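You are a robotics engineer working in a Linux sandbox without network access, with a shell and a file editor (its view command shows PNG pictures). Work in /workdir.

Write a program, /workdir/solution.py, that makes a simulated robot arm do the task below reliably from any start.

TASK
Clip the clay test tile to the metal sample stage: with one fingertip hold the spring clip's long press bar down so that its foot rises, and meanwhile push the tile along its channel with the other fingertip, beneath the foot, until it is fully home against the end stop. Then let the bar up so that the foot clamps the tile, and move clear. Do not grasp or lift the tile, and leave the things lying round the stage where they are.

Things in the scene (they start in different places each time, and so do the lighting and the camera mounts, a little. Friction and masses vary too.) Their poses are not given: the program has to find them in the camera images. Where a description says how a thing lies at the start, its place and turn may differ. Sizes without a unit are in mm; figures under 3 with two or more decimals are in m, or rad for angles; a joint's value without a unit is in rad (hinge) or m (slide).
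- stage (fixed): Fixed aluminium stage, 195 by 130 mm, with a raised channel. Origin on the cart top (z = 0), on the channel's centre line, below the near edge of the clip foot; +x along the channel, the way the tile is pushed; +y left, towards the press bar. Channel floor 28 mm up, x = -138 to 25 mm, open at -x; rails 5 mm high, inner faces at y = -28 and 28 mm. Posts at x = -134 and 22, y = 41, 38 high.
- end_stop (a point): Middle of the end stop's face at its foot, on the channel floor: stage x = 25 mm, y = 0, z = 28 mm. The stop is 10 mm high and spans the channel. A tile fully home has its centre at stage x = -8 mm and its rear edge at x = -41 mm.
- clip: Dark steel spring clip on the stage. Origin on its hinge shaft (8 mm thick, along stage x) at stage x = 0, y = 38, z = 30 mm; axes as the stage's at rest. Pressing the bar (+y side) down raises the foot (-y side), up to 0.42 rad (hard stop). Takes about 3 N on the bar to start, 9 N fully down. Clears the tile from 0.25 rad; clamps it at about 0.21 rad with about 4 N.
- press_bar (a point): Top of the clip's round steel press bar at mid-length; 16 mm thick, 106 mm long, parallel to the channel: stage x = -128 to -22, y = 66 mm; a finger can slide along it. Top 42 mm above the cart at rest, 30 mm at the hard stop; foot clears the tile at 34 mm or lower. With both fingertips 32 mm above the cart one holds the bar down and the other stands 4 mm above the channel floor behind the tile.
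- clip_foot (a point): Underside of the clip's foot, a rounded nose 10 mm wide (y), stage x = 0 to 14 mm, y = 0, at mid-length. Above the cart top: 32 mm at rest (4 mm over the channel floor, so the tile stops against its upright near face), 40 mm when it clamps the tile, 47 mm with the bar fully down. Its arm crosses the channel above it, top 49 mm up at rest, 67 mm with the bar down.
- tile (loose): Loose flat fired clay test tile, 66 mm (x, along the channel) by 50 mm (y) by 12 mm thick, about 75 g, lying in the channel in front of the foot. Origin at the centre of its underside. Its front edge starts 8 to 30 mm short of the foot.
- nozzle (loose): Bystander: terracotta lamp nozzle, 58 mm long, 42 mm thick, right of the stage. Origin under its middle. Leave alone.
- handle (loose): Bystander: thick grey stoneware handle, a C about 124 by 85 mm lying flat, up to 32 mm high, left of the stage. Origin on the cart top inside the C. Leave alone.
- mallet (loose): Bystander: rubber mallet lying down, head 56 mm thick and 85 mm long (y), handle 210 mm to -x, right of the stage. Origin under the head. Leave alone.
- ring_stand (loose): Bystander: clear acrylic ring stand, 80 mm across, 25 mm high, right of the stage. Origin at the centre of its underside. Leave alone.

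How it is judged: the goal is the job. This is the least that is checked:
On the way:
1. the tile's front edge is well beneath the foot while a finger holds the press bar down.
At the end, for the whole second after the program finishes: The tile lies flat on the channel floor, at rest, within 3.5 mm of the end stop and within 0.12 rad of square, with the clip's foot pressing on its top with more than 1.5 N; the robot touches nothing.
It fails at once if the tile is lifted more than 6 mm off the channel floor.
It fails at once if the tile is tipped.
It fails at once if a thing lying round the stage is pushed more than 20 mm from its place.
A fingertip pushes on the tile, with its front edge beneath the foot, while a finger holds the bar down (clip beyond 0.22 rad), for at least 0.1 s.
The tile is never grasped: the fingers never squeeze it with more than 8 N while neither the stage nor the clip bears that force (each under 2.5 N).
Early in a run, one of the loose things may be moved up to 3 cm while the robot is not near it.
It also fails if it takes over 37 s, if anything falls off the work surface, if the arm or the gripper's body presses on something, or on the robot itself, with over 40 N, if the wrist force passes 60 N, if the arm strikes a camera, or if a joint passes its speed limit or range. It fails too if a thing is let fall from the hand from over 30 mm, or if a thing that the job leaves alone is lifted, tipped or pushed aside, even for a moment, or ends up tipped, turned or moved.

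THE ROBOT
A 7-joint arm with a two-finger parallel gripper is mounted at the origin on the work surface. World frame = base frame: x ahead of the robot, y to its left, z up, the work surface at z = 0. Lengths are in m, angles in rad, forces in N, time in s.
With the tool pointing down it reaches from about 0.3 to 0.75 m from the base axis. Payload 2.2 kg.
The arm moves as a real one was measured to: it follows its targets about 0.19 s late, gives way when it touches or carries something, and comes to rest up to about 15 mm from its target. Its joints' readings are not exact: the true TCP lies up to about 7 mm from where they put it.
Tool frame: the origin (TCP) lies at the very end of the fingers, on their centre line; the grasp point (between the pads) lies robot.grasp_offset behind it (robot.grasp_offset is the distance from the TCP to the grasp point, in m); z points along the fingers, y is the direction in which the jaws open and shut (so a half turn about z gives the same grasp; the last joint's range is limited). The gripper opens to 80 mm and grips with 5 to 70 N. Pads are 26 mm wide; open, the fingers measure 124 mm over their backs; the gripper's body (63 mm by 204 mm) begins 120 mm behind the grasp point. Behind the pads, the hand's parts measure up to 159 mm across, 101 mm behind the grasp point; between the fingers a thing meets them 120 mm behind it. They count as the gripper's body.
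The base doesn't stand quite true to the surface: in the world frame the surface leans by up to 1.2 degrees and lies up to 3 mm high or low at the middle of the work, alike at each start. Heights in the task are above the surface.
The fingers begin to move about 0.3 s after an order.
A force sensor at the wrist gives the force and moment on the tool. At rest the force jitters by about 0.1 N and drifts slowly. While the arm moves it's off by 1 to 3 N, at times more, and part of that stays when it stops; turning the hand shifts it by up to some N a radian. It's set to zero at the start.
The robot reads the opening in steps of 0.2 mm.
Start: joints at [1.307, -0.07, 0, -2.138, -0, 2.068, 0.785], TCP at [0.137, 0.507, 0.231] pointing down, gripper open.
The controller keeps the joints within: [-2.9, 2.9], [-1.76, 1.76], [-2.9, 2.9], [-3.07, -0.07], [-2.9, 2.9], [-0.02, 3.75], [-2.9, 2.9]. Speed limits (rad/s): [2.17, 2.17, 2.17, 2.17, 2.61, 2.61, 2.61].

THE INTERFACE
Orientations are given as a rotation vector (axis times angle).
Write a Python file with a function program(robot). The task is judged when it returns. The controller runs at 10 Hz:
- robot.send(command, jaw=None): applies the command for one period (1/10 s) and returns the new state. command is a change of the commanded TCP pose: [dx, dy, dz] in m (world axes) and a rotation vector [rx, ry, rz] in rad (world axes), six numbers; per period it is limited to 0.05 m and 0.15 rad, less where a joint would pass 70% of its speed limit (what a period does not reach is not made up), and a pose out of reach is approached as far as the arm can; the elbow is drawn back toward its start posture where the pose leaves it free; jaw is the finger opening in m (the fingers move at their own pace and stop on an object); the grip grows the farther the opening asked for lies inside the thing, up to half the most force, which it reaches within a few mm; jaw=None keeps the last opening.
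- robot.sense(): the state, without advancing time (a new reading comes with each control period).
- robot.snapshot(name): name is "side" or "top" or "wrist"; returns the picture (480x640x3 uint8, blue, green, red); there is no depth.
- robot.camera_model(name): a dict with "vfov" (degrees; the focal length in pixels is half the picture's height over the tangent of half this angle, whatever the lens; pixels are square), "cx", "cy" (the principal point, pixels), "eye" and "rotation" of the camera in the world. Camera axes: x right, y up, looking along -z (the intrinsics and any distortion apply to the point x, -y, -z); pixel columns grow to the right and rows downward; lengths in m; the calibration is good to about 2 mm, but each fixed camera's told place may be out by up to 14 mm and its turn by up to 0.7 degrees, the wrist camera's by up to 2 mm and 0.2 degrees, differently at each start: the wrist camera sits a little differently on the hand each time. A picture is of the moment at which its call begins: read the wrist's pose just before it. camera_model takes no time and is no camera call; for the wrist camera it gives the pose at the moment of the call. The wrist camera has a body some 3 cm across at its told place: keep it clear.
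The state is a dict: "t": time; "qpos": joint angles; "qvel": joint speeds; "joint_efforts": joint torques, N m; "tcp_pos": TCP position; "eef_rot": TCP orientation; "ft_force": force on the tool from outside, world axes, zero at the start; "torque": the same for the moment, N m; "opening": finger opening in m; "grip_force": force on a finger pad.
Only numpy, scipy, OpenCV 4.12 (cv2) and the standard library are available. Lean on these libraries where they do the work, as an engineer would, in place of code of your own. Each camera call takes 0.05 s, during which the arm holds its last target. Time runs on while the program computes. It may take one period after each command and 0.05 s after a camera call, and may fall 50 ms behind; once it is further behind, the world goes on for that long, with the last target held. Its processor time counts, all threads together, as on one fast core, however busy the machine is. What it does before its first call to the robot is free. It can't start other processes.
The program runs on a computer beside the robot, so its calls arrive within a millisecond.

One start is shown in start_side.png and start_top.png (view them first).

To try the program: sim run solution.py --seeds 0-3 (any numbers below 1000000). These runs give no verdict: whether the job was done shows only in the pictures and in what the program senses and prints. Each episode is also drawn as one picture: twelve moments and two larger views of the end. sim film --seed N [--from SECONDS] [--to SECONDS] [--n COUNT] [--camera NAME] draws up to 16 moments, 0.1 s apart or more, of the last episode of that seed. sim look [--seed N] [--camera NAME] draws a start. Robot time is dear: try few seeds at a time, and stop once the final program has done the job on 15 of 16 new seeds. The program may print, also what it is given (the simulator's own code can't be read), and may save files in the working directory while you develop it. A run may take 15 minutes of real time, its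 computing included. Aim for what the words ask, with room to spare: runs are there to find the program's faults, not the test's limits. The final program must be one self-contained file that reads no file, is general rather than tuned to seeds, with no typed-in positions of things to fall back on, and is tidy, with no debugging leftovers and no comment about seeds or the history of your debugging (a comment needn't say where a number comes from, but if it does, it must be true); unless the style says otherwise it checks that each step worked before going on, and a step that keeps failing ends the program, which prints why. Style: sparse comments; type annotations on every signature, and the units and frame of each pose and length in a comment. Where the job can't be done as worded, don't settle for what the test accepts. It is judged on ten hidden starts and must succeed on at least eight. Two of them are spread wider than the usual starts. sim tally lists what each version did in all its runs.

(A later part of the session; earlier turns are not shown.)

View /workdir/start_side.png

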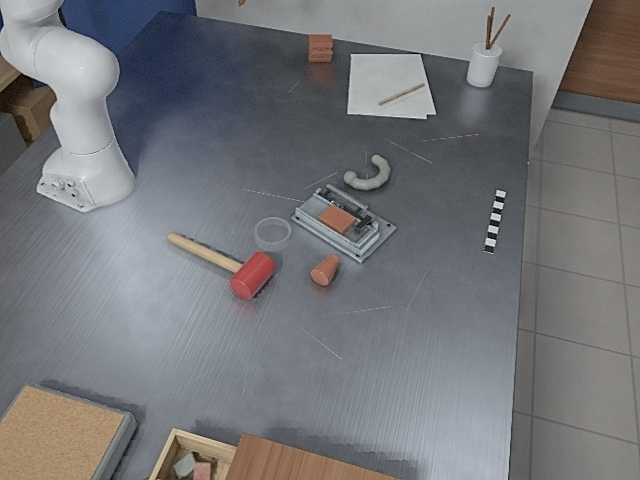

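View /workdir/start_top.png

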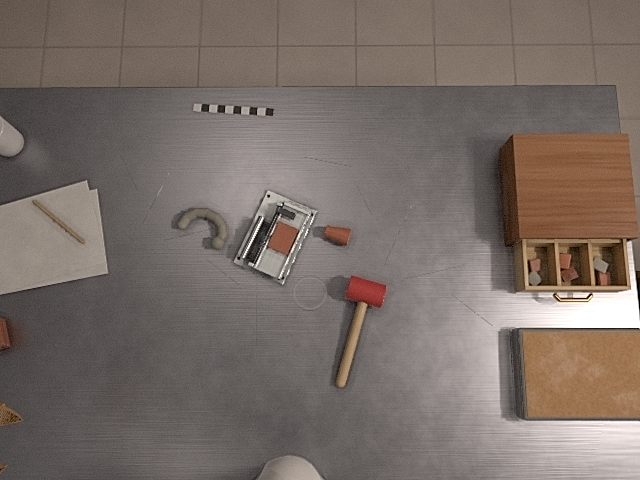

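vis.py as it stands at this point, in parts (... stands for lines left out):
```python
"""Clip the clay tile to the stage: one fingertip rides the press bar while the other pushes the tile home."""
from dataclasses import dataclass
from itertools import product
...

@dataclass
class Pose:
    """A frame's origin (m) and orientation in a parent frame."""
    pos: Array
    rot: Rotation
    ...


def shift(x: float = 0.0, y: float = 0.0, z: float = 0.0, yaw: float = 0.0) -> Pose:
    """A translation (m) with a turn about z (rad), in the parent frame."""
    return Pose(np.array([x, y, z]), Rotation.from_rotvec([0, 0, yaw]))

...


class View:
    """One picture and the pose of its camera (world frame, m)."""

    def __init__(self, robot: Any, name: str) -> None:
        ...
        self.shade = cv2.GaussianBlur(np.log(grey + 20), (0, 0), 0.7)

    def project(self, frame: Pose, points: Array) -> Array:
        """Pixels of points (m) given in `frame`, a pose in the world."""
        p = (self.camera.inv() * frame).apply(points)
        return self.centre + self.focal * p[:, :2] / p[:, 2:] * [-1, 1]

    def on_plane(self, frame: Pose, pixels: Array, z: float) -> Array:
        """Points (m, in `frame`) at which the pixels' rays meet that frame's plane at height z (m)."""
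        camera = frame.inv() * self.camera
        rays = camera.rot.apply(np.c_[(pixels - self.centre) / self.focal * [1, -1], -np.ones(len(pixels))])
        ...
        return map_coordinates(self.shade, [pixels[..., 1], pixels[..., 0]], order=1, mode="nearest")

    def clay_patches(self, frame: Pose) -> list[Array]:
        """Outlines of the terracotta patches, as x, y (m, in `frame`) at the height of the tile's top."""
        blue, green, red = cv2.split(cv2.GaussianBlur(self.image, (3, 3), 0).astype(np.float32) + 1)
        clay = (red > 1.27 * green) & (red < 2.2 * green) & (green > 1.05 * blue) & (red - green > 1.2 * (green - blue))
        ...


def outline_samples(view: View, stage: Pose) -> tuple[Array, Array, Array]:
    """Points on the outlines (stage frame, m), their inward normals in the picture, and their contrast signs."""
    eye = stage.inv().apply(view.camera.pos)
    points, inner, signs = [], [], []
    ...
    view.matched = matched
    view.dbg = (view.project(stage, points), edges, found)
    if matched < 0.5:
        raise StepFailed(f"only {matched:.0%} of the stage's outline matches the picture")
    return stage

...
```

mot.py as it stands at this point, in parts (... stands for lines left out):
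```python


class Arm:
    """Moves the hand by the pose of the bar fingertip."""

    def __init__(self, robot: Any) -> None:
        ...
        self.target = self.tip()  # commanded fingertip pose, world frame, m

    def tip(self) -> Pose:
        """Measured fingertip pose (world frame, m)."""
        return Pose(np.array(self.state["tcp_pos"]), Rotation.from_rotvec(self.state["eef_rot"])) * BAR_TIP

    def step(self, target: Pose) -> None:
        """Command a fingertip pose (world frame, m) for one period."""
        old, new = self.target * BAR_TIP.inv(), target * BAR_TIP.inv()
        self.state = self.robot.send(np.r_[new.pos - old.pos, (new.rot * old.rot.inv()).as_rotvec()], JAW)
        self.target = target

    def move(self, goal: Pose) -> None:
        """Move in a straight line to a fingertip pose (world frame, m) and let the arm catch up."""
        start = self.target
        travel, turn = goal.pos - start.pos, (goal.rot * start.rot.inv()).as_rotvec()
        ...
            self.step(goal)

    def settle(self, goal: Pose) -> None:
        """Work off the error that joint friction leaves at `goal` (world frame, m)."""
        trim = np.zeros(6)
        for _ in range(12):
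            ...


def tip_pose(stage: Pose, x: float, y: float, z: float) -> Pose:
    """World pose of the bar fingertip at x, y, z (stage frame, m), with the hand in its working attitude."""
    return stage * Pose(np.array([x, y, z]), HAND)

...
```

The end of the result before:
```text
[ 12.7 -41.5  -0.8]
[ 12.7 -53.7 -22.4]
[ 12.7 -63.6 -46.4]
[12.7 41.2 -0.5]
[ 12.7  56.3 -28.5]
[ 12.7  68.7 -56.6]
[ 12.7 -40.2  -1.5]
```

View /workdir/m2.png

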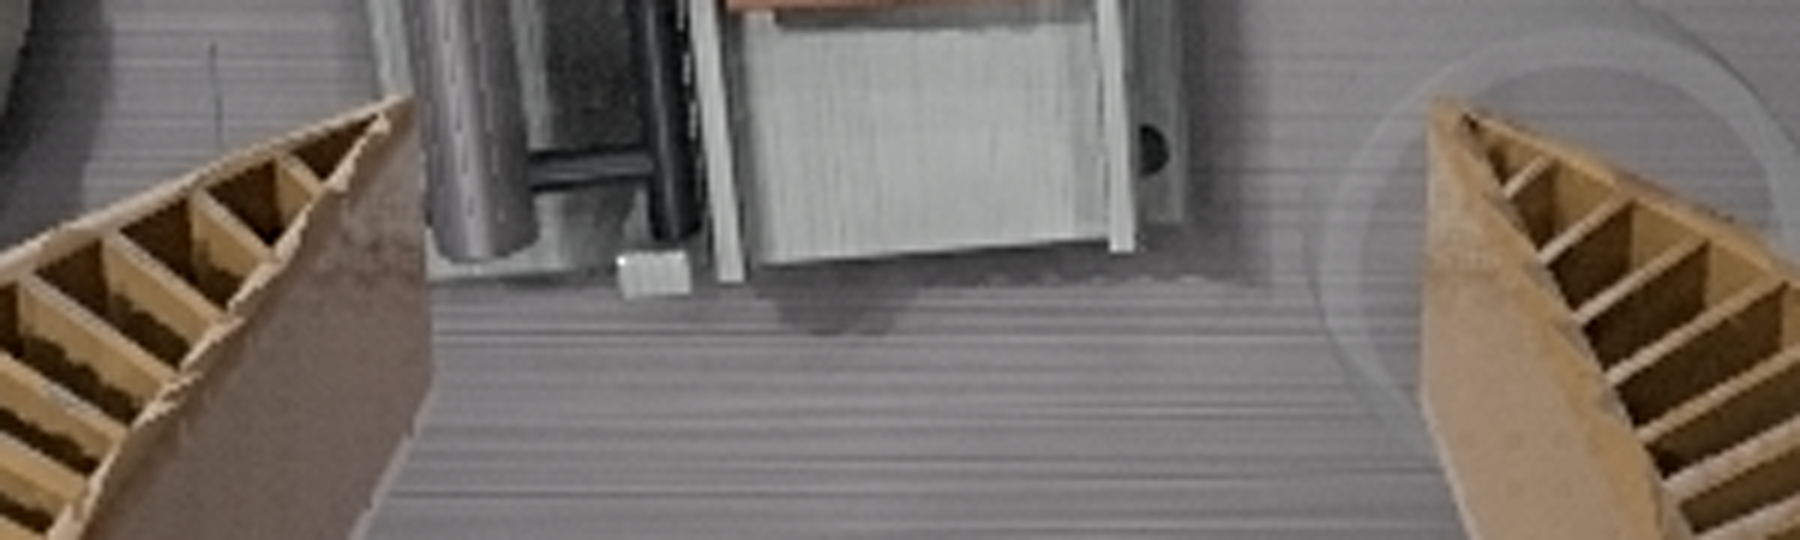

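```bash
cd /workdir; cat > solution.py <<'E'
"""Clip the clay tile to the stage: one fingertip rides the press bar while the other pushes the tile home."""
from dataclasses import dataclass
from itertools import product
from typing import Any

import cv2
import numpy as np
from scipy.ndimage import map_coordinates
from scipy.optimize import least_squares
from scipy.spatial.transform import Rotation

Array = np.ndarray
MM = 0.001  # m
PERIOD = 0.1  # s
LATEST_RETRY = 21.0  # s

# Stage frame, m.
TILE_LENGTH, TILE_WIDTH, TILE_TOP = 66 * MM, 50 * MM, 40 * MM
STOP_X = 25 * MM
BAR_REAR_X = -128 * MM
CREST_Y = 65 * MM  # of the bar when it is down
LANDING_Y = 64 * MM  # the turning bar rolls the fingertip outwards from here
PRESSED_Z = 32 * MM  # the foot clears the tile with the fingertip below this
HOVER_Z = 55 * MM
START_GAP = 10 * MM  # from the pushing fingertip to the tile

JAW, TIP_THICKNESS, PAD_WIDTH = 61 * MM, 1.5 * MM, 26 * MM  # tool frame, m
# Tool orientation in the stage frame (rad): pointing down, rolled so that the pushing fingertip clears the
# channel floor when the other finger flexes, and yawed so that the other's thin edge lies across the bar.
HAND = Rotation.from_euler("xz", [np.pi - 0.095, -0.36])
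# From the bar fingertip to the pushing fingertip's leading corner (stage frame, m).
PUSHER = HAND.apply([PAD_WIDTH / 2, JAW + TIP_THICKNESS, 0])
PRESS_FORCE, JAM_FORCE = 9.5, 17.0  # N

# Outlines on the stage with the clip at rest (stage frame, mm): start, end, radius of a round part,
# and whether the part, which lies left of the line seen from above, is brighter (1) or darker (-1)
# than its surroundings, or may be either (0).
OUTLINES = [
    ((-136, 28, 33), (-4, 28, 33), 0, 1), ((-4, 32, 33), (-136, 32, 33), 0, 1),  # left rail
    ((-136, -32, 33), (22, -32, 33), 0, 1), ((22, -28, 33), (-136, -28, 33), 0, 1),  # right rail
    ((25, 26, 38), (25, -26, 38), 0, 1), ((33, -30, 38), (33, 30, 38), 0, 0),  # end stop
    ((-138, 26, 28), (-138, -26, 28), 0, 0),  # channel mouth
    ((14, -4, 49), (14, 32, 49), 0, -1), ((0, 32, 49), (0, -4, 49), 0, -1),  # clip arm
    ((1, -5, 49), (13, -5, 49), 0, -1),
    ((-3, 38, 30), (-27, 38, 30), 4, -1),  # hinge shaft
    ((-126, 66, 34), (-24, 66, 34), 8, 0), ((-24, 66, 34), (-126, 66, 34), 8, 0),  # press bar
    ((-22, 60, 38), (-22, 72, 38), 0, 0),
    ((-32, 44, 31), (-32, 56, 33), 3, -1), ((-32, 56, 33), (-32, 44, 31), 3, -1),  # its spokes
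    ((-118, 44, 31), (-118, 56, 33), 3, -1), ((-118, 56, 33), (-118, 44, 31), 3, -1),
]
# Spots on the dark clip and on bare aluminium (stage frame, mm).
DARK_SPOTS = ([(x, 38, 33) for x in (-122, -112, -102, -52, -42, -32, -22, -12, -4)]
              + [(7, y, 49) for y in range(0, 37, 6)])
LIGHT_SPOTS = ([(x, y, 8) for x in (-8, 8, 24) for y in (58, 72)] + [(7, -20, 28), (-4, -18, 28)]
               + [(x, y, z) for x, z in ((-130, 28), (30, 38)) for y in (-18, -6, 6, 18)])


class StepFailed(Exception):
    """A step did not work; the message says why."""


@dataclass
class Pose:
    """A frame's origin (m) and orientation in a parent frame."""
    pos: Array
    rot: Rotation

    def apply(self, points: Array) -> Array:
        return self.rot.apply(points) + self.pos

    def inv(self) -> "Pose":
        return Pose(-self.rot.inv().apply(self.pos), self.rot.inv())

    def __mul__(self, other: "Pose") -> "Pose":
        return Pose(self.apply(other.pos), self.rot * other.rot)


def shift(x: float = 0.0, y: float = 0.0, z: float = 0.0, yaw: float = 0.0) -> Pose:
    """A translation (m) with a turn about z (rad), in the parent frame."""
    return Pose(np.array([x, y, z]), Rotation.from_rotvec([0, 0, yaw]))


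BAR_TIP = shift(y=-(JAW + TIP_THICKNESS) / 2)  # the fingertip that rides the bar, tool frame, m


def tip_pose(stage: Pose, x: float, y: float, z: float) -> Pose:
    """World pose of the bar fingertip at x, y, z (stage frame, m), with the hand in its working attitude."""
    return stage * Pose(np.array([x, y, z]), HAND)


def survey_pose(stage: Pose) -> Pose:
    """Bar fingertip pose (world frame, m) from which the wrist camera sees the whole channel."""
    return tip_pose(stage, -70 * MM, CREST_Y, 165 * MM)


class View:
    """One picture and the pose of its camera (world frame, m)."""

    def __init__(self, robot: Any, name: str) -> None:
        model = robot.camera_model(name)
        self.image = robot.snapshot(name)
        self.camera = Pose(np.array(model["eye"]), Rotation.from_rotvec(model["rotation"]))
        self.focal = self.image.shape[0] / 2 / np.tan(np.radians(model["vfov"]) / 2)  # pixels
        self.centre = np.array([model["cx"], model["cy"]])  # pixels
        grey = cv2.cvtColor(self.image, cv2.COLOR_BGR2GRAY).astype(np.float32)
        self.shade = cv2.GaussianBlur(np.log(grey + 20), (0, 0), 0.7)

    def project(self, frame: Pose, points: Array) -> Array:
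        """Pixels of points (m) given in `frame`, a pose in the world."""
        p = (self.camera.inv() * frame).apply(points)
        return self.centre + self.focal * p[:, :2] / p[:, 2:] * [-1, 1]

    def on_plane(self, frame: Pose, pixels: Array, z: float) -> Array:
        """Points (m, in `frame`) at which the pixels' rays meet that frame's plane at height z (m)."""
        camera = frame.inv() * self.camera
        rays = camera.rot.apply(np.c_[(pixels - self.centre) / self.focal * [1, -1], -np.ones(len(pixels))])
        return camera.pos + rays * (z - camera.pos[2]) / rays[:, 2:]

    def clay_patches(self, frame: Pose) -> list[Array]:
        """Outlines of the terracotta patches, as x, y (m, in `frame`) at the height of the tile's top."""
        blue, green, red = cv2.split(cv2.GaussianBlur(self.image, (3, 3), 0).astype(np.float32) + 1)
        clay = (red > 1.27 * green) & (red < 2.2 * green) & (green > 1.05 * blue) & (red - green > 1.2 * (green - blue))
        clay = cv2.morphologyEx(clay.astype(np.uint8), cv2.MORPH_OPEN, np.ones((5, 5), np.uint8))
        contours, _ = cv2.findContours(clay, cv2.RETR_EXTERNAL, cv2.CHAIN_APPROX_NONE)
        return [self.on_plane(frame, c[:, 0].astype(float), TILE_TOP)[:, :2].astype(np.float32)
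                for c in contours if len(c) > 40]


def sample(image: Array, pixels: Array) -> Array:
    return map_coordinates(image, [pixels[..., 1], pixels[..., 0]], order=1, mode="nearest")


def edge_strength(image: Array, pixels: Array, normals: Array, signs: Array | int, reach: float) -> Array:
    """Contrast across edges, taken `reach` pixels to either side; unsigned where the sign is 0."""
    step = sample(image, pixels + reach * normals) - sample(image, pixels - reach * normals)
    return np.where(signs == 0, np.abs(step), signs * step)


def spot_stage(view: View) -> Pose:
    """Rough stage pose (world frame, m): the placing about a clay patch that best shows a dark clip on light metal."""
    spots = np.array(DARK_SPOTS + LIGHT_SPOTS) * MM
    light = np.arange(len(spots)) >= len(DARK_SPOTS)
    offsets = np.array(list(product(range(33, 97, 3), (-4, 0, 4), (0,)))) * MM  # tile to stage origin, stage axes
    points = (offsets[:, None] + spots).reshape(-1, 3)
    best, best_score = None, 0.6
    for patch in view.clay_patches(shift()):
        (x, y), sides, _ = cv2.minAreaRect(patch)
        if not (0.25 < np.hypot(x, y) < 0.85 and 35 * MM < min(sides) and max(sides) < 85 * MM):
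            continue
        for yaw in np.radians(np.arange(-180, 180, 3)):
            frame = shift(x, y, 0, yaw)
            shade = sample(view.shade, view.project(frame, points)).reshape(len(offsets), -1)
            scores = (shade[:, light].mean(1) - shade[:, ~light].mean(1)) / 2 / (shade.std(1) + 0.05)
            if scores.max() > best_score:
                best, best_score = frame * shift(*offsets[scores.argmax()]), scores.max()
    if best is None:
        raise StepFailed("no stage with a tile in it was seen")
    return best


def outline_samples(view: View, stage: Pose) -> tuple[Array, Array, Array]:
    """Points on the outlines (stage frame, m), their inward normals in the picture, and their contrast signs."""
    eye = stage.inv().apply(view.camera.pos)
    points, inner, signs = [], [], []
    for start, end, radius, sign in OUTLINES:
        start, end = np.array(start) * MM, np.array(end) * MM
        line = np.linspace(start, end, int(np.clip(np.linalg.norm(end - start) / (2 * MM), 6, 30)))
        inward = np.cross(eye - line, end - start)
        inward /= np.linalg.norm(inward, axis=1, keepdims=True)
        points.append(line - inward * radius * MM)
        inner.append(points[-1] + inward * MM)
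        signs.append(np.full(len(line), sign))
    points, inner, signs = map(np.concatenate, (points, inner, signs))
    pixels = view.project(stage, points)
    normals = view.project(stage, inner) - pixels
    normals /= np.linalg.norm(normals, axis=1, keepdims=True)
    seen = np.all((pixels > 4) & (pixels < np.array(view.shade.shape[::-1]) - 4), axis=1)
    return points[seen], normals[seen], signs[seen]


def search_stage(view: View, guess: Pose) -> Pose:
    """The stage pose (world frame, m) near `guess` whose outlines fall on the strongest edges."""
    points, normals, signs = outline_samples(view, guess)
    offsets = np.array(list(product(np.arange(-15, 15.1, 1.5), range(-7, 8), (0,)))) * MM  # stage frame
    shifted = (offsets[:, None] + points).reshape(-1, 3)
    middle = shift(-60 * MM)  # of the channel, stage frame
    best, best_score = guess, -np.inf
    for yaw in np.arange(-0.1, 0.101, 0.02):
        frame = guess * middle * shift(yaw=yaw) * middle.inv()
        pixels = view.project(frame, shifted).reshape(len(offsets), -1, 2)
        scores = np.tanh(edge_strength(view.shade, pixels, normals, signs, 1.5) / 0.3).mean(1)
        if scores.max() > best_score:
            best, best_score = frame * shift(*offsets[scores.argmax()]), scores.max()
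    return best


def fit_stage(view: View, stage: Pose) -> Pose:
    """Refine the stage pose (world frame, m) by drawing its outlines onto the nearest edges."""
    for span in (4.0, 3.0, 2.0, 2.0):  # pixels
        points, normals, signs = outline_samples(view, stage)
        steps = np.arange(-span, span + 0.1, 0.25)
        trials = view.project(stage, points) + steps[:, None, None] * normals
        strength = edge_strength(view.shade, trials, normals, signs, 0.8)
        peak = strength.argmax(0)
        found = (strength.max(0) > 0.05) & (peak > 0) & (peak < len(steps) - 1)
        edges = trials[peak, np.arange(len(points))]

        def misfit(pose: Pose) -> Array:
            return ((view.project(pose, points) - edges) * normals).sum(1)

        def residuals(x: Array) -> Array:
            pose = Pose(x[:3], Rotation.from_rotvec(x[3:]))
            lean = pose.rot.apply([0, 0, 1])[:2]  # rad; the cart is nearly level
            return np.r_[misfit(pose)[found], np.repeat(lean / 0.06, 30)]

        fit = least_squares(residuals, np.r_[stage.pos, stage.rot.as_rotvec()], loss="soft_l1", f_scale=0.4,
                            x_scale=[1, 1, 1, 10, 10, 10], max_nfev=8)
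        stage = Pose(fit.x[:3], Rotation.from_rotvec(fit.x[3:]))
    close = found & (np.abs(misfit(stage)) < 1.2)
    along = np.diff(view.project(stage, np.array([[-0.1, 0, 0], [0, 0, 0]])), axis=0)[0]
    crosswise = np.abs(normals @ along) > 0.7 * np.linalg.norm(along)
    matched = min(close[crosswise].mean(), close[~crosswise].mean())
    if matched < 0.5:
        raise StepFailed(f"only {matched:.0%} of the stage's outline matches the picture")
    return stage


def camera_error(view: View, tcp: Pose, opening: float) -> Array:
    """How far the wrist camera lies from its told place (tool frame, m), judged by where it sees the fingertips."""
    pixels, normals = [], []
    for side in (-1, 1):
        corner = np.array([PAD_WIDTH / 2, side * opening / 2, 0])  # tool frame, m, as are the lines below
        tip_edge = corner + np.linspace([-2, 0, 0], [-22, 0, 0], 20) * MM
        back = corner + np.linspace([0, side * 2.1, -2], [0, side * 12, -20], 20) * MM
        for line, inward in ((tip_edge, [side, 0]), (back, [-side * 0.4, 0.9])):
            pixels.append(view.project(tcp, line))
            normals.append(np.tile(inward, (len(line), 1)))
    slips = np.array(list(product(np.arange(-9, 9.1, 0.5), repeat=2)))  # pixels
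    trials, normals = np.concatenate(pixels) + slips[:, None], np.concatenate(normals)
    blue, _, red = cv2.split(np.log(view.image.astype(np.float32) + 20))
    tan = np.tanh(edge_strength(red - blue, trials, normals, 1, 2.0) / 0.2).mean(1)
    sharp = np.tanh(edge_strength(view.shade, trials, normals, 0, 0.8) / 0.2).mean(1)
    best = np.argmax(tan + 0.5 * sharp)
    if tan[best] < 0.3:
        raise StepFailed("the fingertips were not seen")
    depth = -view.camera.inv().apply(tcp.pos)[2]
    return (tcp.rot.inv() * view.camera.rot).apply(np.r_[slips[best] * [-1, 1], 0] * depth / view.focal)


def find_tile(view: View, stage: Pose) -> tuple[float, float]:
    """The x of the tile's front edge (stage frame, m) and its turn from square (rad)."""
    for patch in view.clay_patches(stage):
        (x, y), sides, angle = box = cv2.minAreaRect(patch)
        if abs(y) < 15 * MM and -0.13 < x < 0.02 and 42 * MM < min(sides) and max(sides) < 80 * MM:
            return float(np.sort(cv2.boxPoints(box)[:, 0])[2:].mean()), float(np.radians((angle + 45) % 90 - 45))
    raise StepFailed("the tile was not seen in the channel")


class Arm:
    """Moves the hand by the pose of the bar fingertip."""

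    def __init__(self, robot: Any) -> None:
        self.robot = robot
        self.state = robot.sense()
        self.target = self.tip()  # commanded fingertip pose, world frame, m
        self.camera_error = np.zeros(3)  # tool frame, m

    def tcp(self) -> Pose:
        """Measured tool pose (world frame, m)."""
        return Pose(np.array(self.state["tcp_pos"]), Rotation.from_rotvec(self.state["eef_rot"]))

    def tip(self) -> Pose:
        """Measured fingertip pose (world frame, m)."""
        return self.tcp() * BAR_TIP

    def look(self, calibrate: bool = False) -> View:
        self.state = self.robot.sense()
        view = View(self.robot, "wrist")
        if calibrate:
            self.camera_error = camera_error(view, self.tcp(), self.state["opening"])
        view.camera.pos += self.tcp().rot.apply(self.camera_error)
        return view

    def step(self, target: Pose) -> None:
        """Command a fingertip pose (world frame, m) for one period."""
        old, new = self.target * BAR_TIP.inv(), target * BAR_TIP.inv()
        self.state = self.robot.send(np.r_[new.pos - old.pos, (new.rot * old.rot.inv()).as_rotvec()], JAW)
        self.target = target

    def move(self, goal: Pose) -> None:
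        """Move in a straight line to a fingertip pose (world frame, m) and let the arm catch up."""
        start = self.target
        travel, turn = goal.pos - start.pos, (goal.rot * start.rot.inv()).as_rotvec()
        duration = 0.6 + max(np.linalg.norm(travel) / 0.3, np.linalg.norm(turn) / 0.9)
        for u in np.linspace(0, 1, round(duration / PERIOD) + 1)[1:]:
            s = u * u * (3 - 2 * u)
            self.step(Pose(start.pos + s * travel, Rotation.from_rotvec(s * turn) * start.rot))
        for _ in range(4):
            self.step(goal)

    def settle(self, goal: Pose) -> None:
        """Work off the error that joint friction leaves at `goal` (world frame, m)."""
        trim = np.zeros(6)  # world axes, m and rad
        for _ in range(12):
            tip = self.tip()
            trim += 0.35 * np.r_[goal.pos - tip.pos, (goal.rot * tip.rot.inv()).as_rotvec()] - 0.12 * trim
            self.step(Pose(goal.pos + trim[:3], Rotation.from_rotvec(trim[3:]) * goal.rot))


class BarRide:
    """The contact steps. The arm is a soft spring, so a target beyond the fingertip acts as a force.

    Positions (m) and forces (N) are those of the bar fingertip in the stage frame.
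    """

    def __init__(self, arm: Arm, stage: Pose) -> None:
        self.arm, self.stage = arm, stage
        self.target = stage.inv().apply(arm.target.pos)
        self.force_zero = np.array(arm.state["ft_force"])
        self.lane = LANDING_Y
        # The bar's drag acts along the world axis nearest the channel, so part of it is sideways.
        yaw = stage.rot.as_rotvec()[2]
        self.skew = np.tan((yaw + np.pi / 4) % (np.pi / 2) - np.pi / 4)

    def tip(self) -> Array:
        return self.stage.inv().apply(self.arm.tip().pos)

    def force(self) -> Array:
        return self.stage.rot.inv().apply(self.arm.state["ft_force"] - self.force_zero)

    def step(self, dx: float, dz: float | None = None) -> None:
        """Shift the target by dx, dz (m) while steering along the bar; without dz, keep the bar pressed."""
        x, y, _ = self.tip()
        if dz is None:
            dz = np.clip(0.3 * (self.force()[2] - PRESS_FORCE), -1.5, 1.5) * MM
        steer = np.clip(2.0 * (self.lane - y), -10 * MM, 10 * MM)
        steer -= self.skew * np.clip(self.target[0] - x, -18 * MM, 18 * MM)
        self.target += [dx, 0.6 * (self.lane + steer - self.target[1]), dz]
        self.arm.step(tip_pose(self.stage, *self.target))

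    def check_bar_down(self) -> None:
        _, y, z = self.tip()
        if abs(y - CREST_Y) > 7 * MM or z > PRESSED_Z:
            raise StepFailed(f"the fingertip is not holding the bar down (y {y / MM:.0f}, z {z / MM:.0f} mm)")

    def press(self) -> None:
        met_bar = False
        while self.force()[2] < PRESS_FORCE - 1.5 and self.target[2] > 0:
            self.step(0, -2 * MM)
            if self.force()[2] > 2.5 and self.tip()[2] > 29 * MM:
                met_bar, self.lane = True, CREST_Y
        for _ in range(4):
            self.step(0)
        if not met_bar:
            raise StepFailed("the fingertip missed the bar")
        self.check_bar_down()

    def push(self) -> None:
        """Slide along the bar until the fingertip stalls where the tile meets the end stop."""
        home = STOP_X - TILE_LENGTH - PUSHER[0]
        track = [self.tip()[0]]
        while not (len(track) > 7 and track[-1] > home - 4 * MM and track[-1] - track[-8] < 1.2 * MM):
            if -self.force()[0] > JAM_FORCE or self.target[0] > home + 50 * MM or track[-1] > home + 8 * MM:
                raise StepFailed(f"the push ended {(track[-1] - home) / MM:+.0f} mm from home")
            self.step(1.5 * MM)
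            self.check_bar_down()
            track.append(self.tip()[0])

    def release(self) -> None:
        """Draw back from the tile, so as not to rub it upwards, and let the bar rise."""
        end = self.tip()[0]
        while self.force()[0] < 2.5 and self.tip()[0] > end - 5 * MM and self.target[0] > end - 25 * MM:
            self.step(-4 * MM)
        while self.target[2] < HOVER_Z + 5 * MM:
            self.step(0, 3 * MM)


def locate_stage(arm: Arm) -> tuple[Pose, float]:
    """The stage pose (world frame, m) and the x of the tile's front edge (stage frame, m)."""
    try:
        stage = spot_stage(View(arm.robot, "top"))
    except StepFailed:
        stage = spot_stage(View(arm.robot, "side"))
    arm.move(tip_pose(stage, -60 * MM, CREST_Y, 220 * MM))
    for attempt in range(3):
        try:
            stage = spot_stage(arm.look())
            arm.move(survey_pose(stage))
            view = arm.look(calibrate=True)
            stage = fit_stage(view, search_stage(view, stage))
            return stage, find_tile(view, stage)[0]
        except StepFailed as failure:
            print(f"Look {attempt + 1} failed: {failure}.")
            arm.move(tip_pose(stage, -80 * MM, CREST_Y - 15 * MM * (attempt + 1), 200 * MM))
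    raise StepFailed("the stage could not be located")


def hover_behind_tile(arm: Arm, stage: Pose, front: float) -> None:
    """Bring one fingertip over the bar and the other behind the tile, whose front edge is at x = front (stage frame, m)."""
    for _ in range(3):
        start = max(front - TILE_LENGTH - START_GAP - PUSHER[0], BAR_REAR_X + 4 * MM)
        goal = tip_pose(stage, start, LANDING_Y, HOVER_Z)
        arm.move(goal)
        arm.settle(goal)
        front = find_tile(arm.look(), stage)[0]
        x, y, _ = stage.inv().apply(arm.tip().pos)
        if front - TILE_LENGTH - x - PUSHER[0] > 4 * MM and abs(y - LANDING_Y) < 3 * MM:
            return
    raise StepFailed("the fingers could not be placed over the bar and behind the tile")


def clip_tile(arm: Arm) -> None:
    stage, front = locate_stage(arm)
    while True:
        hover_behind_tile(arm, stage, front)
        ride = BarRide(arm, stage)
        try:
            ride.press()
            ride.push()
        except StepFailed as failure:
            print(f"Backing off: {failure}.")
        ride.release()
        arm.move(survey_pose(stage))
        front, turn = find_tile(arm.look(), stage)
        outcome = f"the tile is {(STOP_X - front) / MM:.1f} mm from the end stop and {abs(turn):.2f} rad from square"
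        if front > STOP_X - 2.5 * MM and abs(turn) < 0.1:
            print(f"Done: {outcome}.")
            return
        if arm.state["t"] > LATEST_RETRY:
            raise StepFailed(f"{outcome}, with no time left for another try")
        print(f"Trying again: {outcome}.")


def program(robot: Any) -> None:
    try:
        clip_tile(Arm(robot))
    except StepFailed as failure:
        print(f"Stopped: {failure}.")
E
cat > log.py <<'E'

import pickle as _pk, os as _os
np.set_printoptions(precision=1,suppress=True,linewidth=200)
_L={'views':[],'ride':[]}
_vi=View.__init__
def _v(self,robot,name):
    m=robot.camera_model(name); s=robot.sense(); _vi(self,robot,name); _L['views'].append((m,self.image,s))
View.__init__=_v
_bs=BarRide.step
def _b(self,dx,dz=None):
    import sys
    _bs(self,dx,dz); t=self.stage.inv()*self.arm.tip()
    _L['ride'].append((sys._getframe(1).f_code.co_name,self.arm.state['t'],self.target*1000,t.pos*1000,(t.rot*HAND.inv()).as_rotvec()*1000,self.force(),(t*Pose(np.array([PAD_WIDTH/2,JAW+TIP_THICKNESS,0]),Rotation.identity())).pos*1000))
    _L['stage']=(self.stage.pos,self.stage.rot.as_rotvec()); _L['cam']=self.arm.camera_error
BarRide.step=_b
_prog=program
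def program(robot):
    _prog(robot)
    n=len([f for f in _os.listdir('d') if f.startswith('run')]); 
    key=f"{_L['views'][0][0]['eye'][0]:.5f}"
    _pk.dump(_L,open(f'd/run{n:03d}_{key}.pkl','wb')); print('log',f'run{n:03d}_{key}')
    if _L['ride']:
        print('stage',_L['stage'][0]*1000,_L['stage'][1]*1000,'cam',_L['cam']*1000)
        for ph in('press','push','release'):
            r=[x for x in _L['ride'] if x[0]==ph]
            if r:
                p=np.array([x[3] for x in r]);F=np.array([x[5] for x in r]);q=np.array([x[6] for x in r])
                print(f"{ph:8s} t {r[0][1]:.1f}-{r[-1][1]:.1f} x {p[0,0]:.1f}>{p[-1,0]:.1f} y [{p[:,1].min():.1f},{p[:,1].max():.1f}] z [{p[:,2].min():.1f},{p[:,2].max():.1f}] pusher z [{q[:,2].min():.1f},{q[:,2].max():.1f}] Fmed",np.median(F,0),'Fend',F[-1])
E
cat > dump.py <<'E'
import pickle,sys,glob,numpy as np
np.set_printoptions(precision=1,suppress=True,linewidth=200)
L=pickle.load(open(glob.glob(f'd/{sys.argv[1]}*')[0],'rb'))
for r in L['ride'][::int(sys.argv[2]) if len(sys.argv)>2 else 1]: print(r[0][:5],f'{r[1]:.1f}','c',r[2],'p',r[3],'r',np.round(r[4]),'F',r[5],'pz',round(r[6][2],1))
E
cat solution.py log.py > dev.py; sim run dev.py --seeds 4; python3 dump.py run000
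```

```text
seed 4: ran (29.04 s, 0.09 s of it while the program computed)
  peaks (forces smoothed over 0.04 s; joint_speed as a share of its limit): {'wrist_N': 13.43, 'joint_speed': 0.24}
  printed:
    Backing off: the fingertip is not holding the bar down (y 75, z 30 mm).
    Trying again: the tile is 36.6 mm from the end stop and 0.10 rad from square.
    Backing off: the fingertip is not holding the bar down (y 75, z 30 mm).
    Stopped: the tile is 17.7 mm from the end stop and 0.09 rad from square, with no time left for another try.
    log run000_0.28522
    stage [678.7  98.9  -1.2] [   2.1   -0.3 -428.8] cam [0.5 0.2 0.1]
    press    t 7.6-21.2 x -81.8>-80.0 y [61.8,66.8] z [31.3,54.9] pusher z [37.5,60.7] Fmed [-0.6 -0.5  3.8] Fend [-2.8 -1.3 10.1]
    push     t 10.2-23.8 x -87.8>-52.2 y [64.4,75.3] z [28.3,31.7] pusher z [33.5,37.8] Fmed [-5.1 -0.4  9.2] Fend [-2.9  5.6  5.7]
    release  t 12.0-26.4 x -68.8>-67.8 y [57.5,76.9] z [26.2,52.8] pusher z [30.6,57.7] Fmed [2.3 8.  1.4] Fend [-1.  -0.1 -0.6]
seed 4 drawn, picture: /workdir/pics/film_4_4.png
1 run
press 7.6 c [-85.3  61.   56.6] p [-81.8  65.   54.9] r [2. 3. 2.] F [-0.  -0.1  0.2] pz 60.7
press 7.7 c [-85.3  60.6  54.6] p [-81.9  65.1  54.9] r [3. 4. 1.] F [0.2 0.2 0.2] pz 60.6
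press 7.8 c [-85.3  60.4  52.6] p [-81.9  64.6  54.5] r [3. 5. 0.] F [0.7 0.2 0.1] pz 60.3
press 7.9 c [-85.3  60.9  50.6] p [-82.3  63.6  53.7] r [ 3.  7. -1.] F [0.6 0.5 0.1] pz 59.5
press 8.0 c [-85.3  62.5  48.6] p [-83.2  62.7  52.6] r [ 2. 10. -1.] F [-0.2  0.5 -0. ] pz 58.5
press 8.1 c [-85.3  64.4  46.6] p [-84.3  62.5  51.7] r [ 1. 12. -1.] F [ 0.2 -0.5 -0.3] pz 57.7
press 8.2 c [-85.3  65.6  44.6] p [-85.6  63.2  50.7] r [ 1. 14.  1.] F [ 0.4 -0.6  0.2] pz 56.7
press 8.3 c [-85.3  65.7  42.6] p [-87.1  63.9  49. ] r [-0. 16.  3.] F [0.1 0.3 0.5] pz 55.1
press 8.4 c [-85.3  65.3  40.6] p [-88.1  64.2  47. ] r [-1. 18.  5.] F [-0.6  0.1  0. ] pz 53.2
press 8.5 c [-85.3  65.   38.6] p [-88.2  64.4  45.1] r [-2. 18.  5.] F [-0.7 -0.   2.6] pz 51.3
press 8.6 c [-85.3  66.5  36.6] p [-88.1  64.5  44.8] r [-1. 18.  5.] F [-0.5 -0.5  3. ] pz 51.0
press 8.7 c [-85.3  67.   34.6] p [-88.1  64.6  44.7] r [-1. 18.  6.] F [-0.1 -0.5  3.1] pz 50.8
press 8.8 c [-85.3  67.   32.6] p [-88.2  64.8  44. ] r [-1. 18.  6.] F [-0.3 -0.6  3.5] pz 50.2
press 8.9 c [-85.3  66.8  30.6] p [-88.2  65.2  42.8] r [-0. 17.  7.] F [-0.5 -0.4  4.1] pz 48.9
press 9.0 c [-85.3  66.2  28.6] p [-88.1  65.6  41.4] r [ 0. 17.  7.] F [-0.6 -0.5  4.4] pz 47.5
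press 9.1 c [-85.3  65.6  26.6] p [-88.1  65.8  40.2] r [ 1. 17.  7.] F [-0.8 -0.7  5.4] pz 46.3
press 9.2 c [-85.3  65.   24.6] p [-88.   66.   39.2] r [ 1. 17.  7.] F [-1.4 -0.5  5.7] pz 45.2
press 9.3 c [-85.3  64.5  22.6] p [-88.   66.2  38.1] r [ 2. 17.  7.] F [-1.1 -0.3  6. ] pz 44.1
press 9.4 c [-85.3  64.1  20.6] p [-87.9  66.3  37.1] r [ 3. 17.  7.] F [-1.5 -0.3  6.5] pz 43.0
press 9.5 c [-85.3  63.8  18.6] p [-87.9  66.4  35.9] r [ 3. 17.  7.] F [-1.6 -0.2  7.1] pz 41.8
press 9.6 c [-85.3  63.5  16.6] p [-87.9  66.6  34.8] r [ 4. 17.  7.] F [-1.9 -0.6  7.6] pz 40.6
press 9.7 c [-85.3  63.2  14.6] p [-87.8  66.6  33.6] r [ 4. 17.  7.] F [-1.6 -0.4  8.1] pz 39.4
press 9.8 c [-85.3  63.   14.2] p [-87.8  66.7  32.5] r [ 5. 17.  7.] F [-1.7 -0.5  8.4] pz 38.3
press 9.9 c [-85.3  62.9  13.8] p [-87.8  66.7  31.8] r [ 5. 16.  7.] F [-2.2 -0.7  9.2] pz 37.5
press 10.0 c [-85.3  62.8  13.7] p [-87.8  66.8  31.7] r [ 6. 16.  7.] F [-2.2 -0.4  9.4] pz 37.5
press 10.1 c [-85.3  62.7  13.7] p [-87.8  66.7  31.7] r [ 6. 17.  7.] F [-2.2 -0.5  9.3] pz 37.5
push 10.2 c [-83.8  62.7  13.6] p [-87.8  66.7  31.7] r [ 6. 17.  7.] F [-2.3 -0.3  9.2] pz 37.4
push 10.3 c [-82.3  63.1  13.5] p [-87.7  66.7  31.7] r [ 6. 17.  7.] F [-2.7 -0.2  9.3] pz 37.4
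push 10.4 c [-80.8  63.7  13.5] p [-87.6  66.6  31.7] r [ 6. 17.  6.] F [-2.6  0.   9.1] pz 37.4
push 10.5 c [-79.3  64.4  13.4] p [-87.6  66.6  31.7] r [ 7. 17.  6.] F [-2.7 -0.1  9.2] pz 37.4
push 10.6 c [-77.8  65.2  13.3] p [-87.6  66.5  31.7] r [ 7. 18.  6.] F [-3.   0.   9.2] pz 37.4
push 10.7 c [-76.3  65.9  13.2] p [-87.4  66.6  31.7] r [ 7. 18.  6.] F [-3.5 -0.4  9.4] pz 37.3
push 10.8 c [-74.8  66.4  13.1] p [-87.1  66.9  31.6] r [ 8. 18.  6.] F [-4.4 -1.   9.8] pz 37.2
push 10.9 c [-73.3  66.7  13.3] p [-86.7  67.1  31.5] r [ 8. 18.  5.] F [-5.2 -1.3 10.5] pz 37.1
push 11.0 c [-71.8  66.8  13.6] p [-86.2  67.3  31.4] r [ 9. 17.  5.] F [-5.9 -1.1 10.8] pz 37.0
push 11.1 c [-70.3  66.8  13.9] p [-85.7  67.6  31.4] r [10. 17.  5.] F [-6.2 -1.6 10.9] pz 36.9
push 11.2 c [-68.8  66.9  14.4] p [-85.2  67.8  31.4] r [10. 17.  4.] F [-6.8 -2.  10.6] pz 36.8
push 11.3 c [-67.3  66.9  14.7] p [-84.   68.2  31.5] r [11. 16.  3.] F [-5.7 -0.8  9. ] pz 36.9
push 11.4 c [-65.8  66.5  14.6] p [-81.8  68.9  31.3] r [13. 15.  2.] F [-5.9 -0.3  8.8] pz 36.5
push 11.5 c [-64.3  65.3  14.4] p [-79.6  69.9  30.9] r [14. 13.  1.] F [-4.4  0.7  7.7] pz 36.1
push 11.6 c [-62.8  63.4  13.8] p [-77.5  70.6  30.3] r [15. 12. -0.] F [-5.2  1.1  8. ] pz 35.4
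push 11.7 c [-61.3  62.4  13.4] p [-76.3  71.   29.5] r [16. 12. -1.] F [-4.8  2.3  7.3] pz 34.5
push 11.8 c [-59.8  62.1  12.7] p [-74.9  71.7  28.8] r [17. 11. -2.] F [-2.9  9.7 12. ] pz 33.7
push 11.9 c [-58.3  62.   13.5] p [-71.3  75.3  30.3] r [23.  6. -2.] F [-3.2  4.7  6.3] pz 34.8
relea 12.0 c [-62.3  61.3  12.5] p [-68.8  76.9  29.4] r [25.  4. -2.] F [-0.7  6.2  4.5] pz 33.8
relea 12.1 c [-66.3  59.3  11. ] p [-67.4  76.4  26.6] r [25.  4. -4.] F [-1.6  7.   8.9] pz 31.0
relea 12.2 c [-70.3  57.   10.9] p [-67.4  76.7  26.5] r [25.  4. -4.] F [-2.1  4.7  8.4] pz 30.9
relea 12.3 c [-74.3  55.   10.5] p [-67.5  76.6  26.4] r [25.  4. -4.] F [-1.   5.2  9.1] pz 30.8
relea 12.4 c [-78.3  53.1  10.4] p [-67.6  76.5  26.4] r [26.  3. -3.] F [-0.2  5.4  9.9] pz 30.7
relea 12.5 c [-82.3  51.3  10.5] p [-67.8  76.5  26.6] r [30. -2. -2.] F [1.2 5.9 9.1] pz 30.6
relea 12.6 c [-86.3  49.5  10.4] p [-68.1  76.5  26.9] r [34. -8. -0.] F [2.3 7.2 8.8] pz 30.6
relea 12.7 c [-90.3  47.9  10.2] p [-68.4  76.5  27.3] r [ 39. -15.   2.] F [3.9 7.9 8.7] pz 30.6
relea 12.8 c [-90.3  47.2  13.2] p [-68.6  76.5  27.7] r [ 44. -22.   4.] F [5.1 8.3 8.3] pz 30.6
relea 12.9 c [-90.3  46.9  16.2] p [-68.9  76.5  28.2] r [ 47. -26.   5.] F [5.6 9.  5.5] pz 30.9
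relea 13.0 c [-90.3  46.8  19.2] p [-69.1  76.4  28.5] r [ 49. -28.   6.] F [6.1 9.3 4. ] pz 31.1
relea 13.1 c [-90.3  46.8  22.2] p [-69.2  76.4  28.7] r [ 49. -29.   6.] F [6.  9.4 2.5] pz 31.2
relea 13.2 c [-90.3  46.8  25.2] p [-69.3  76.4  28.9] r [ 49. -29.   6.] F [5.9 9.4 1. ] pz 31.4
relea 13.3 c [-90.3  46.8  28.2] p [-69.5  76.3  29.1] r [ 50. -29.   6.] F [ 5.7  9.7 -0.3] pz 31.6
relea 13.4 c [-90.3  46.8  31.2] p [-69.9  76.3  29.3] r [ 50. -28.   6.] F [ 5.4  9.6 -1.5] pz 31.8
relea 13.5 c [-90.3  46.8  34.2] p [-70.5  76.3  29.6] r [ 50. -28.   7.] F [ 4.8  9.1 -2.4] pz 32.1
relea 13.6 c [-90.3  46.8  37.2] p [-71.4  76.4  30.2] r [ 50. -28.   8.] F [ 4.1  9.  -3. ] pz 32.7
relea 13.7 c [-90.3  46.8  40.2] p [-72.3  76.5  31. ] r [ 51. -27.   8.] F [ 3.5  9.1 -3.4] pz 33.5
relea 13.8 c [-90.3  46.8  43.2] p [-73.3  76.5  32.2] r [ 51. -27.   9.] F [ 3.2  8.  -4.2] pz 34.6
relea 13.9 c [-90.3  47.   46.2] p [-74.3  76.6  33.7] r [ 52. -27.  10.] F [ 2.9  8.8 -4.6] pz 36.1
relea 14.0 c [-90.3  47.4  49.2] p [-75.5  76.6  35.6] r [ 51. -26.  11.] F [ 2.2  8.6 -4. ] pz 38.1
relea 14.1 c [-90.3  47.9  52.2] p [-76.8  76.3  38.5] r [ 50. -23.  11.] F [ 1.9  8.3 -2.8] pz 41.1
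relea 14.2 c [-90.3  48.5  55.2] p [-78.6  74.5  43.1] r [ 45. -18.  11.] F [0.7 3.  1.4] pz 46.0
relea 14.3 c [-90.3  49.2  58.2] p [-81.5  67.4  47.8] r [31. -7.  8.] F [-0.7 -0.6 -0.7] pz 51.8
relea 14.4 c [-90.3  53.4  61.2] p [-82.4  61.6  51.6] r [24. -2.  5.] F [ 0.5 -0.7  0.4] pz 56.1
press 18.6 c [-79.3  59.7  56.6] p [-77.3  65.9  54.7] r [1. 2. 1.] F [-0.3 -0.1 -0.2] pz 60.6
press 18.7 c [-79.3  59.4  54.6] p [-77.   65.4  54.6] r [1. 2. 0.] F [-0.7  0.2 -0. ] pz 60.5
press 18.8 c [-79.3  59.8  52.6] p [-76.4  64.1  54.3] r [ 0.  3. -2.] F [-0.3 -0.1 -0.3] pz 60.2
press 18.9 c [-79.3  61.4  50.6] p [-76.4  62.8  53.5] r [-1.  4. -3.] F [-0.  -0.5  0.2] pz 59.5
press 19.0 c [-79.3  63.6  48.6] p [-77.1  62.1  52.7] r [-2.  6. -3.] F [-0.2  0.2  0.2] pz 58.8
press 19.1 c [-79.3  65.5  46.6] p [-77.4  61.9  52.1] r [-3.  6. -3.] F [ 0.   0.2 -0.2] pz 58.2
press 19.2 c [-79.3  66.6  44.6] p [-78.1  61.8  50.8] r [-4.  8. -3.] F [-0.2  0.2  0. ] pz 57.0
press 19.3 c [-79.3  67.3  42.6] p [-79.3  61.9  48.9] r [-5. 11. -2.] F [ 0.4  0.  -0.2] pz 55.2
press 19.4 c [-79.3  67.9  40.6] p [-80.3  62.1  46.7] r [-6. 13. -1.] F [-0.4  0.2  0.2] pz 53.2
press 19.5 c [-79.3  68.1  38.6] p [-80.6  62.4  44.8] r [-6. 13. -0.] F [ 0.1 -0.6  1.9] pz 51.2
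press 19.6 c [-79.3  68.   36.6] p [-80.5  62.4  44.4] r [-6. 13. -0.] F [-0.2 -0.6  2.6] pz 50.9
press 19.7 c [-79.3  69.6  34.6] p [-80.4  62.5  44.3] r [-6. 13. -0.] F [-0.2 -0.9  2.7] pz 50.7
press 19.8 c [-79.3  70.2  32.6] p [-80.4  62.6  43.6] r [-6. 13.  0.] F [-0.8 -0.7  3.1] pz 50.1
press 19.9 c [-79.3  70.2  30.6] p [-80.4  63.   42.4] r [-5. 13.  1.] F [-0.3 -0.8  3.8] pz 48.8
press 20.0 c [-79.3  69.8  28.6] p [-80.4  63.4  41.1] r [-5. 12.  1.] F [-0.2 -0.8  4.2] pz 47.4
press 20.1 c [-79.3  69.2  26.6] p [-80.4  63.6  39.8] r [-5. 12.  1.] F [-0.6 -0.9  4.6] pz 46.2
press 20.2 c [-79.3  68.6  24.6] p [-80.3  63.8  38.8] r [-5. 12.  1.] F [-1.  -0.6  5.3] pz 45.1
press 20.3 c [-79.3  68.2  22.6] p [-80.2  63.9  37.8] r [-4. 11.  2.] F [-1.1 -0.7  5.8] pz 44.1
press 20.4 c [-79.3  67.8  20.6] p [-80.2  64.   36.7] r [-4. 11.  2.] F [-1.1 -0.5  6.1] pz 43.0
press 20.5 c [-79.3  67.5  18.6] p [-80.2  64.2  35.7] r [-4. 11.  2.] F [-1.7 -0.8  6.8] pz 41.9
press 20.6 c [-79.3  67.2  16.6] p [-80.1  64.2  34.6] r [-4. 11.  2.] F [-1.6 -0.9  7.2] pz 40.8
press 20.7 c [-79.3  67.   14.6] p [-80.1  64.3  33.5] r [-4. 11.  2.] F [-1.9 -0.8  7.6] pz 39.8
press 20.8 c [-79.3  66.9  12.6] p [-80.1  64.3  32.4] r [-4. 11.  2.] F [-2.4 -1.   8.2] pz 38.7
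press 20.9 c [-79.3  66.7  12.2] p [-80.   64.4  31.4] r [-4. 11.  2.] F [-2.3 -1.2  9.5] pz 37.7
press 21.0 c [-79.3  66.6  12.2] p [-80.   64.4  31.3] r [-4. 11.  2.] F [-2.6 -1.3 10.1] pz 37.6
press 21.1 c [-79.3  66.5  12.4] p [-80.   64.4  31.3] r [-4. 11.  2.] F [-2.6 -1.3 10. ] pz 37.5
press 21.2 c [-79.3  66.5  12.5] p [-80.   64.4  31.3] r [-4. 11.  2.] F [-2.8 -1.3 10.1] pz 37.6
push 21.3 c [-77.8  66.5  12.7] p [-80.   64.4  31.3] r [-4. 11.  2.] F [-2.8 -1.5 10.3] pz 37.5
push 21.4 c [-76.3  66.9  12.9] p [-80.   64.4  31.3] r [-4. 11.  2.] F [-2.8 -1.2 10.3] pz 37.5
push 21.5 c [-74.8  67.4  13.1] p [-80.   64.4  31.3] r [-4. 11.  2.] F [-2.8 -1.3 10.2] pz 37.6
push 21.6 c [-73.3  68.1  13.4] p [-79.9  64.5  31.4] r [-3. 11.  2.] F [-3.1 -1.6 10.1] pz 37.6
push 21.7 c [-71.8  68.6  13.5] p [-79.8  64.6  31.5] r [-3. 11.  2.] F [-3.4 -1.8  9.6] pz 37.8
push 21.8 c [-70.3  69.1  13.6] p [-79.6  64.8  31.5] r [-3. 10.  2.] F [-3.8 -2.2  9.8] pz 37.8
push 21.9 c [-68.8  69.4  13.7] p [-79.3  65.   31.4] r [-3. 10.  2.] F [-4.7 -2.8 10.2] pz 37.6
push 22.0 c [-67.3  69.7  13.9] p [-79.   65.1  31.4] r [-3. 10.  2.] F [-5.3 -3.  10.8] pz 37.5
push 22.1 c [-65.8  69.9  14.3] p [-78.5  65.3  31.4] r [-2.  9.  2.] F [-5.8 -3.2 10.6] pz 37.5
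push 22.2 c [-64.3  70.1  14.6] p [-78.   65.5  31.3] r [-2.  9.  2.] F [-6.5 -3.3 10.9] pz 37.5
push 22.3 c [-62.8  70.2  15. ] p [-77.8  65.5  31.3] r [-3. 10.  1.] F [-6.8 -3.5 10.6] pz 37.5
push 22.4 c [-61.3  70.5  15.4] p [-77.1  65.8  31.5] r [-3. 10.  1.] F [-6.2 -2.7 10.2] pz 37.7
push 22.5 c [-59.8  70.5  15.6] p [-75.1  66.7  31.7] r [-1.  8.  0.] F [-6.1 -1.9  9.4] pz 37.8
push 22.6 c [-58.3  69.3  15.6] p [-72.6  68.   31.6] r [ 1.  6. -1.] F [-5.  -1.4  7.9] pz 37.6
push 22.7 c [-56.8  67.1  15.1] p [-70.2  69.1  31.2] r [ 2.  4. -2.] F [-4.9 -0.5  8.2] pz 37.0
push 22.8 c [-55.3  64.6  14.7] p [-68.4  69.8  30.8] r [ 3.  3. -3.] F [-6.3  0.3  8.9] pz 36.5
push 22.9 c [-53.8  62.6  14.5] p [-67.1  70.   30.6] r [ 4.  2. -2.] F [-5.4  1.3  8.7] pz 36.3
push 23.0 c [-52.3  61.7  14.3] p [-66.4  69.9  30.5] r [ 4.  2. -1.] F [-6.5  2.   8.6] pz 36.2
push 23.1 c [-50.8  61.7  14. ] p [-65.5  69.7  30.6] r [5. 1. 0.] F [-6.3  2.4  8.3] pz 36.3
push 23.2 c [-49.3  62.   13.6] p [-64.1  69.8  30.6] r [6. 0. 1.] F [-6.   2.8  8. ] pz 36.2
push 23.3 c [-47.8  62.1  13.2] p [-62.3  70.   30.5] r [ 6. -1.  1.] F [-6.6  2.9  8.3] pz 36.0
push 23.4 c [-46.3  61.9  12.8] p [-60.6  70.3  30.1] r [ 7. -2.  1.] F [-6.3  2.4  8.2] pz 35.5
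push 23.5 c [-44.8  61.7  12.4] p [-59.2  70.6  29.6] r [ 8. -2.  1.] F [-6.8  2.7  8.5] pz 35.0
push 23.6 c [-43.3  61.6  12.1] p [-58.   71.   29.1] r [ 9. -3.  2.] F [-6.2  3.   7.5] pz 34.5
push 23.7 c [-41.8  61.7  11.5] p [-56.3  71.7  28.3] r [10. -4.  2.] F [-3.6 10.  13. ] pz 33.5
push 23.8 c [-40.3  61.6  12.6] p [-52.2  75.1  29.8] r [16. -9.  2.] F [-2.9  5.6  5.7] pz 34.6
relea 23.9 c [-44.3  60.9  11.5] p [-49.4  76.4  28.5] r [ 18. -11.   3.] F [-2.   7.   4.7] pz 33.2
relea 24.0 c [-48.3  58.8  10. ] p [-48.2  76.9  26.4] r [ 17. -10.   2.] F [-2.1  6.8  8.2] pz 31.1
relea 24.1 c [-52.3  56.5   9.6] p [-48.1  76.9  26.3] r [ 17. -10.   2.] F [-3.   5.9  8.7] pz 31.0
relea 24.2 c [-56.3  54.4   9.4] p [-48.3  76.9  26.2] r [ 17. -10.   2.] F [-2.   6.3  9.4] pz 30.9
relea 24.3 c [-60.3  52.6   9.3] p [-48.4  76.9  26.2] r [ 18. -11.   2.] F [-1.1  6.5  9.7] pz 30.9
relea 24.4 c [-64.3  50.7   9.4] p [-48.5  76.8  26.4] r [ 22. -15.   3.] F [0.2 7.3 8.9] pz 30.8
relea 24.5 c [-68.3  49.    9.2] p [-48.7  76.8  26.6] r [ 27. -21.   3.] F [2.1 7.9 8.6] pz 30.6
relea 24.6 c [-72.3  47.6   8.9] p [-48.9  76.8  27. ] r [ 33. -27.   4.] F [3.3 8.6 8.2] pz 30.6
relea 24.7 c [-72.3  47.1  11.9] p [-49.2  76.8  27.4] r [ 38. -33.   4.] F [4.8 9.6 7.6] pz 30.6
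relea 24.8 c [-72.3  46.9  14.9] p [-49.3  76.8  27.9] r [ 42. -37.   4.] F [5.7 9.6 5.7] pz 30.8
relea 24.9 c [-72.3  46.8  17.9] p [-49.4  76.8  28.2] r [ 44. -39.   4.] F [6.  9.8 3.7] pz 31.0
relea 25.0 c [-72.3  46.8  20.9] p [-49.5  76.7  28.4] r [ 45. -39.   4.] F [ 5.8 10.   2.2] pz 31.2
relea 25.1 c [-72.3  46.8  23.9] p [-49.5  76.7  28.6] r [ 45. -40.   4.] F [ 5.9 10.3  1. ] pz 31.3
relea 25.2 c [-72.3  46.8  26.9] p [-49.7  76.7  28.8] r [ 45. -40.   4.] F [ 5.8 10.6 -0.3] pz 31.5
relea 25.3 c [-72.3  46.8  29.9] p [-49.9  76.7  29. ] r [ 45. -39.   5.] F [ 5.4 10.4 -1.6] pz 31.8
relea 25.4 c [-72.3  46.8  32.9] p [-50.4  76.7  29.4] r [ 45. -39.   5.] F [ 4.6 10.2 -2.7] pz 32.1
relea 25.5 c [-72.3  46.8  35.9] p [-51.1  76.7  29.9] r [ 45. -39.   5.] F [ 4.2  9.6 -3.4] pz 32.6
relea 25.6 c [-72.3  46.8  38.9] p [-51.9  76.7  30.8] r [ 46. -39.   6.] F [ 3.7  9.7 -3.7] pz 33.4
relea 25.7 c [-72.3  46.8  41.9] p [-52.9  76.5  32.2] r [ 46. -39.   6.] F [ 2.5  8.4 -2.4] pz 34.9
relea 25.8 c [-72.3  46.8  44.9] p [-54.5  75.4  35.1] r [ 45. -37.   6.] F [0.7 6.2 0.1] pz 37.8
relea 25.9 c [-72.3  46.8  47.9] p [-58.3  70.2  39.2] r [ 34. -26.   4.] F [1.1 0.8 1.6] pz 42.7
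relea 26.0 c [-72.3  47.9  50.9] p [-61.7  62.   42.2] r [ 21. -14.  -2.] F [-1.  -0.6  0.9] pz 46.7
relea 26.1 c [-72.3  58.8  53.9] p [-63.   57.5  44.6] r [16. -9. -6.] F [-0. -1. -0.] pz 49.4
relea 26.2 c [-72.3  65.9  56.9] p [-64.1  57.6  46.9] r [15. -7. -5.] F [ 0.1 -0.3 -0.5] pz 51.9
relea 26.3 c [-72.3  69.1  59.9] p [-66.   60.9  49.4] r [14. -6.  0.] F [-0.8 -0.2 -0.9] pz 54.3
relea 26.4 c [-72.3  69.8  62.9] p [-67.8  65.8  52.8] r [15. -5.  6.] F [-1.  -0.1 -0.6] pz 57.7
```

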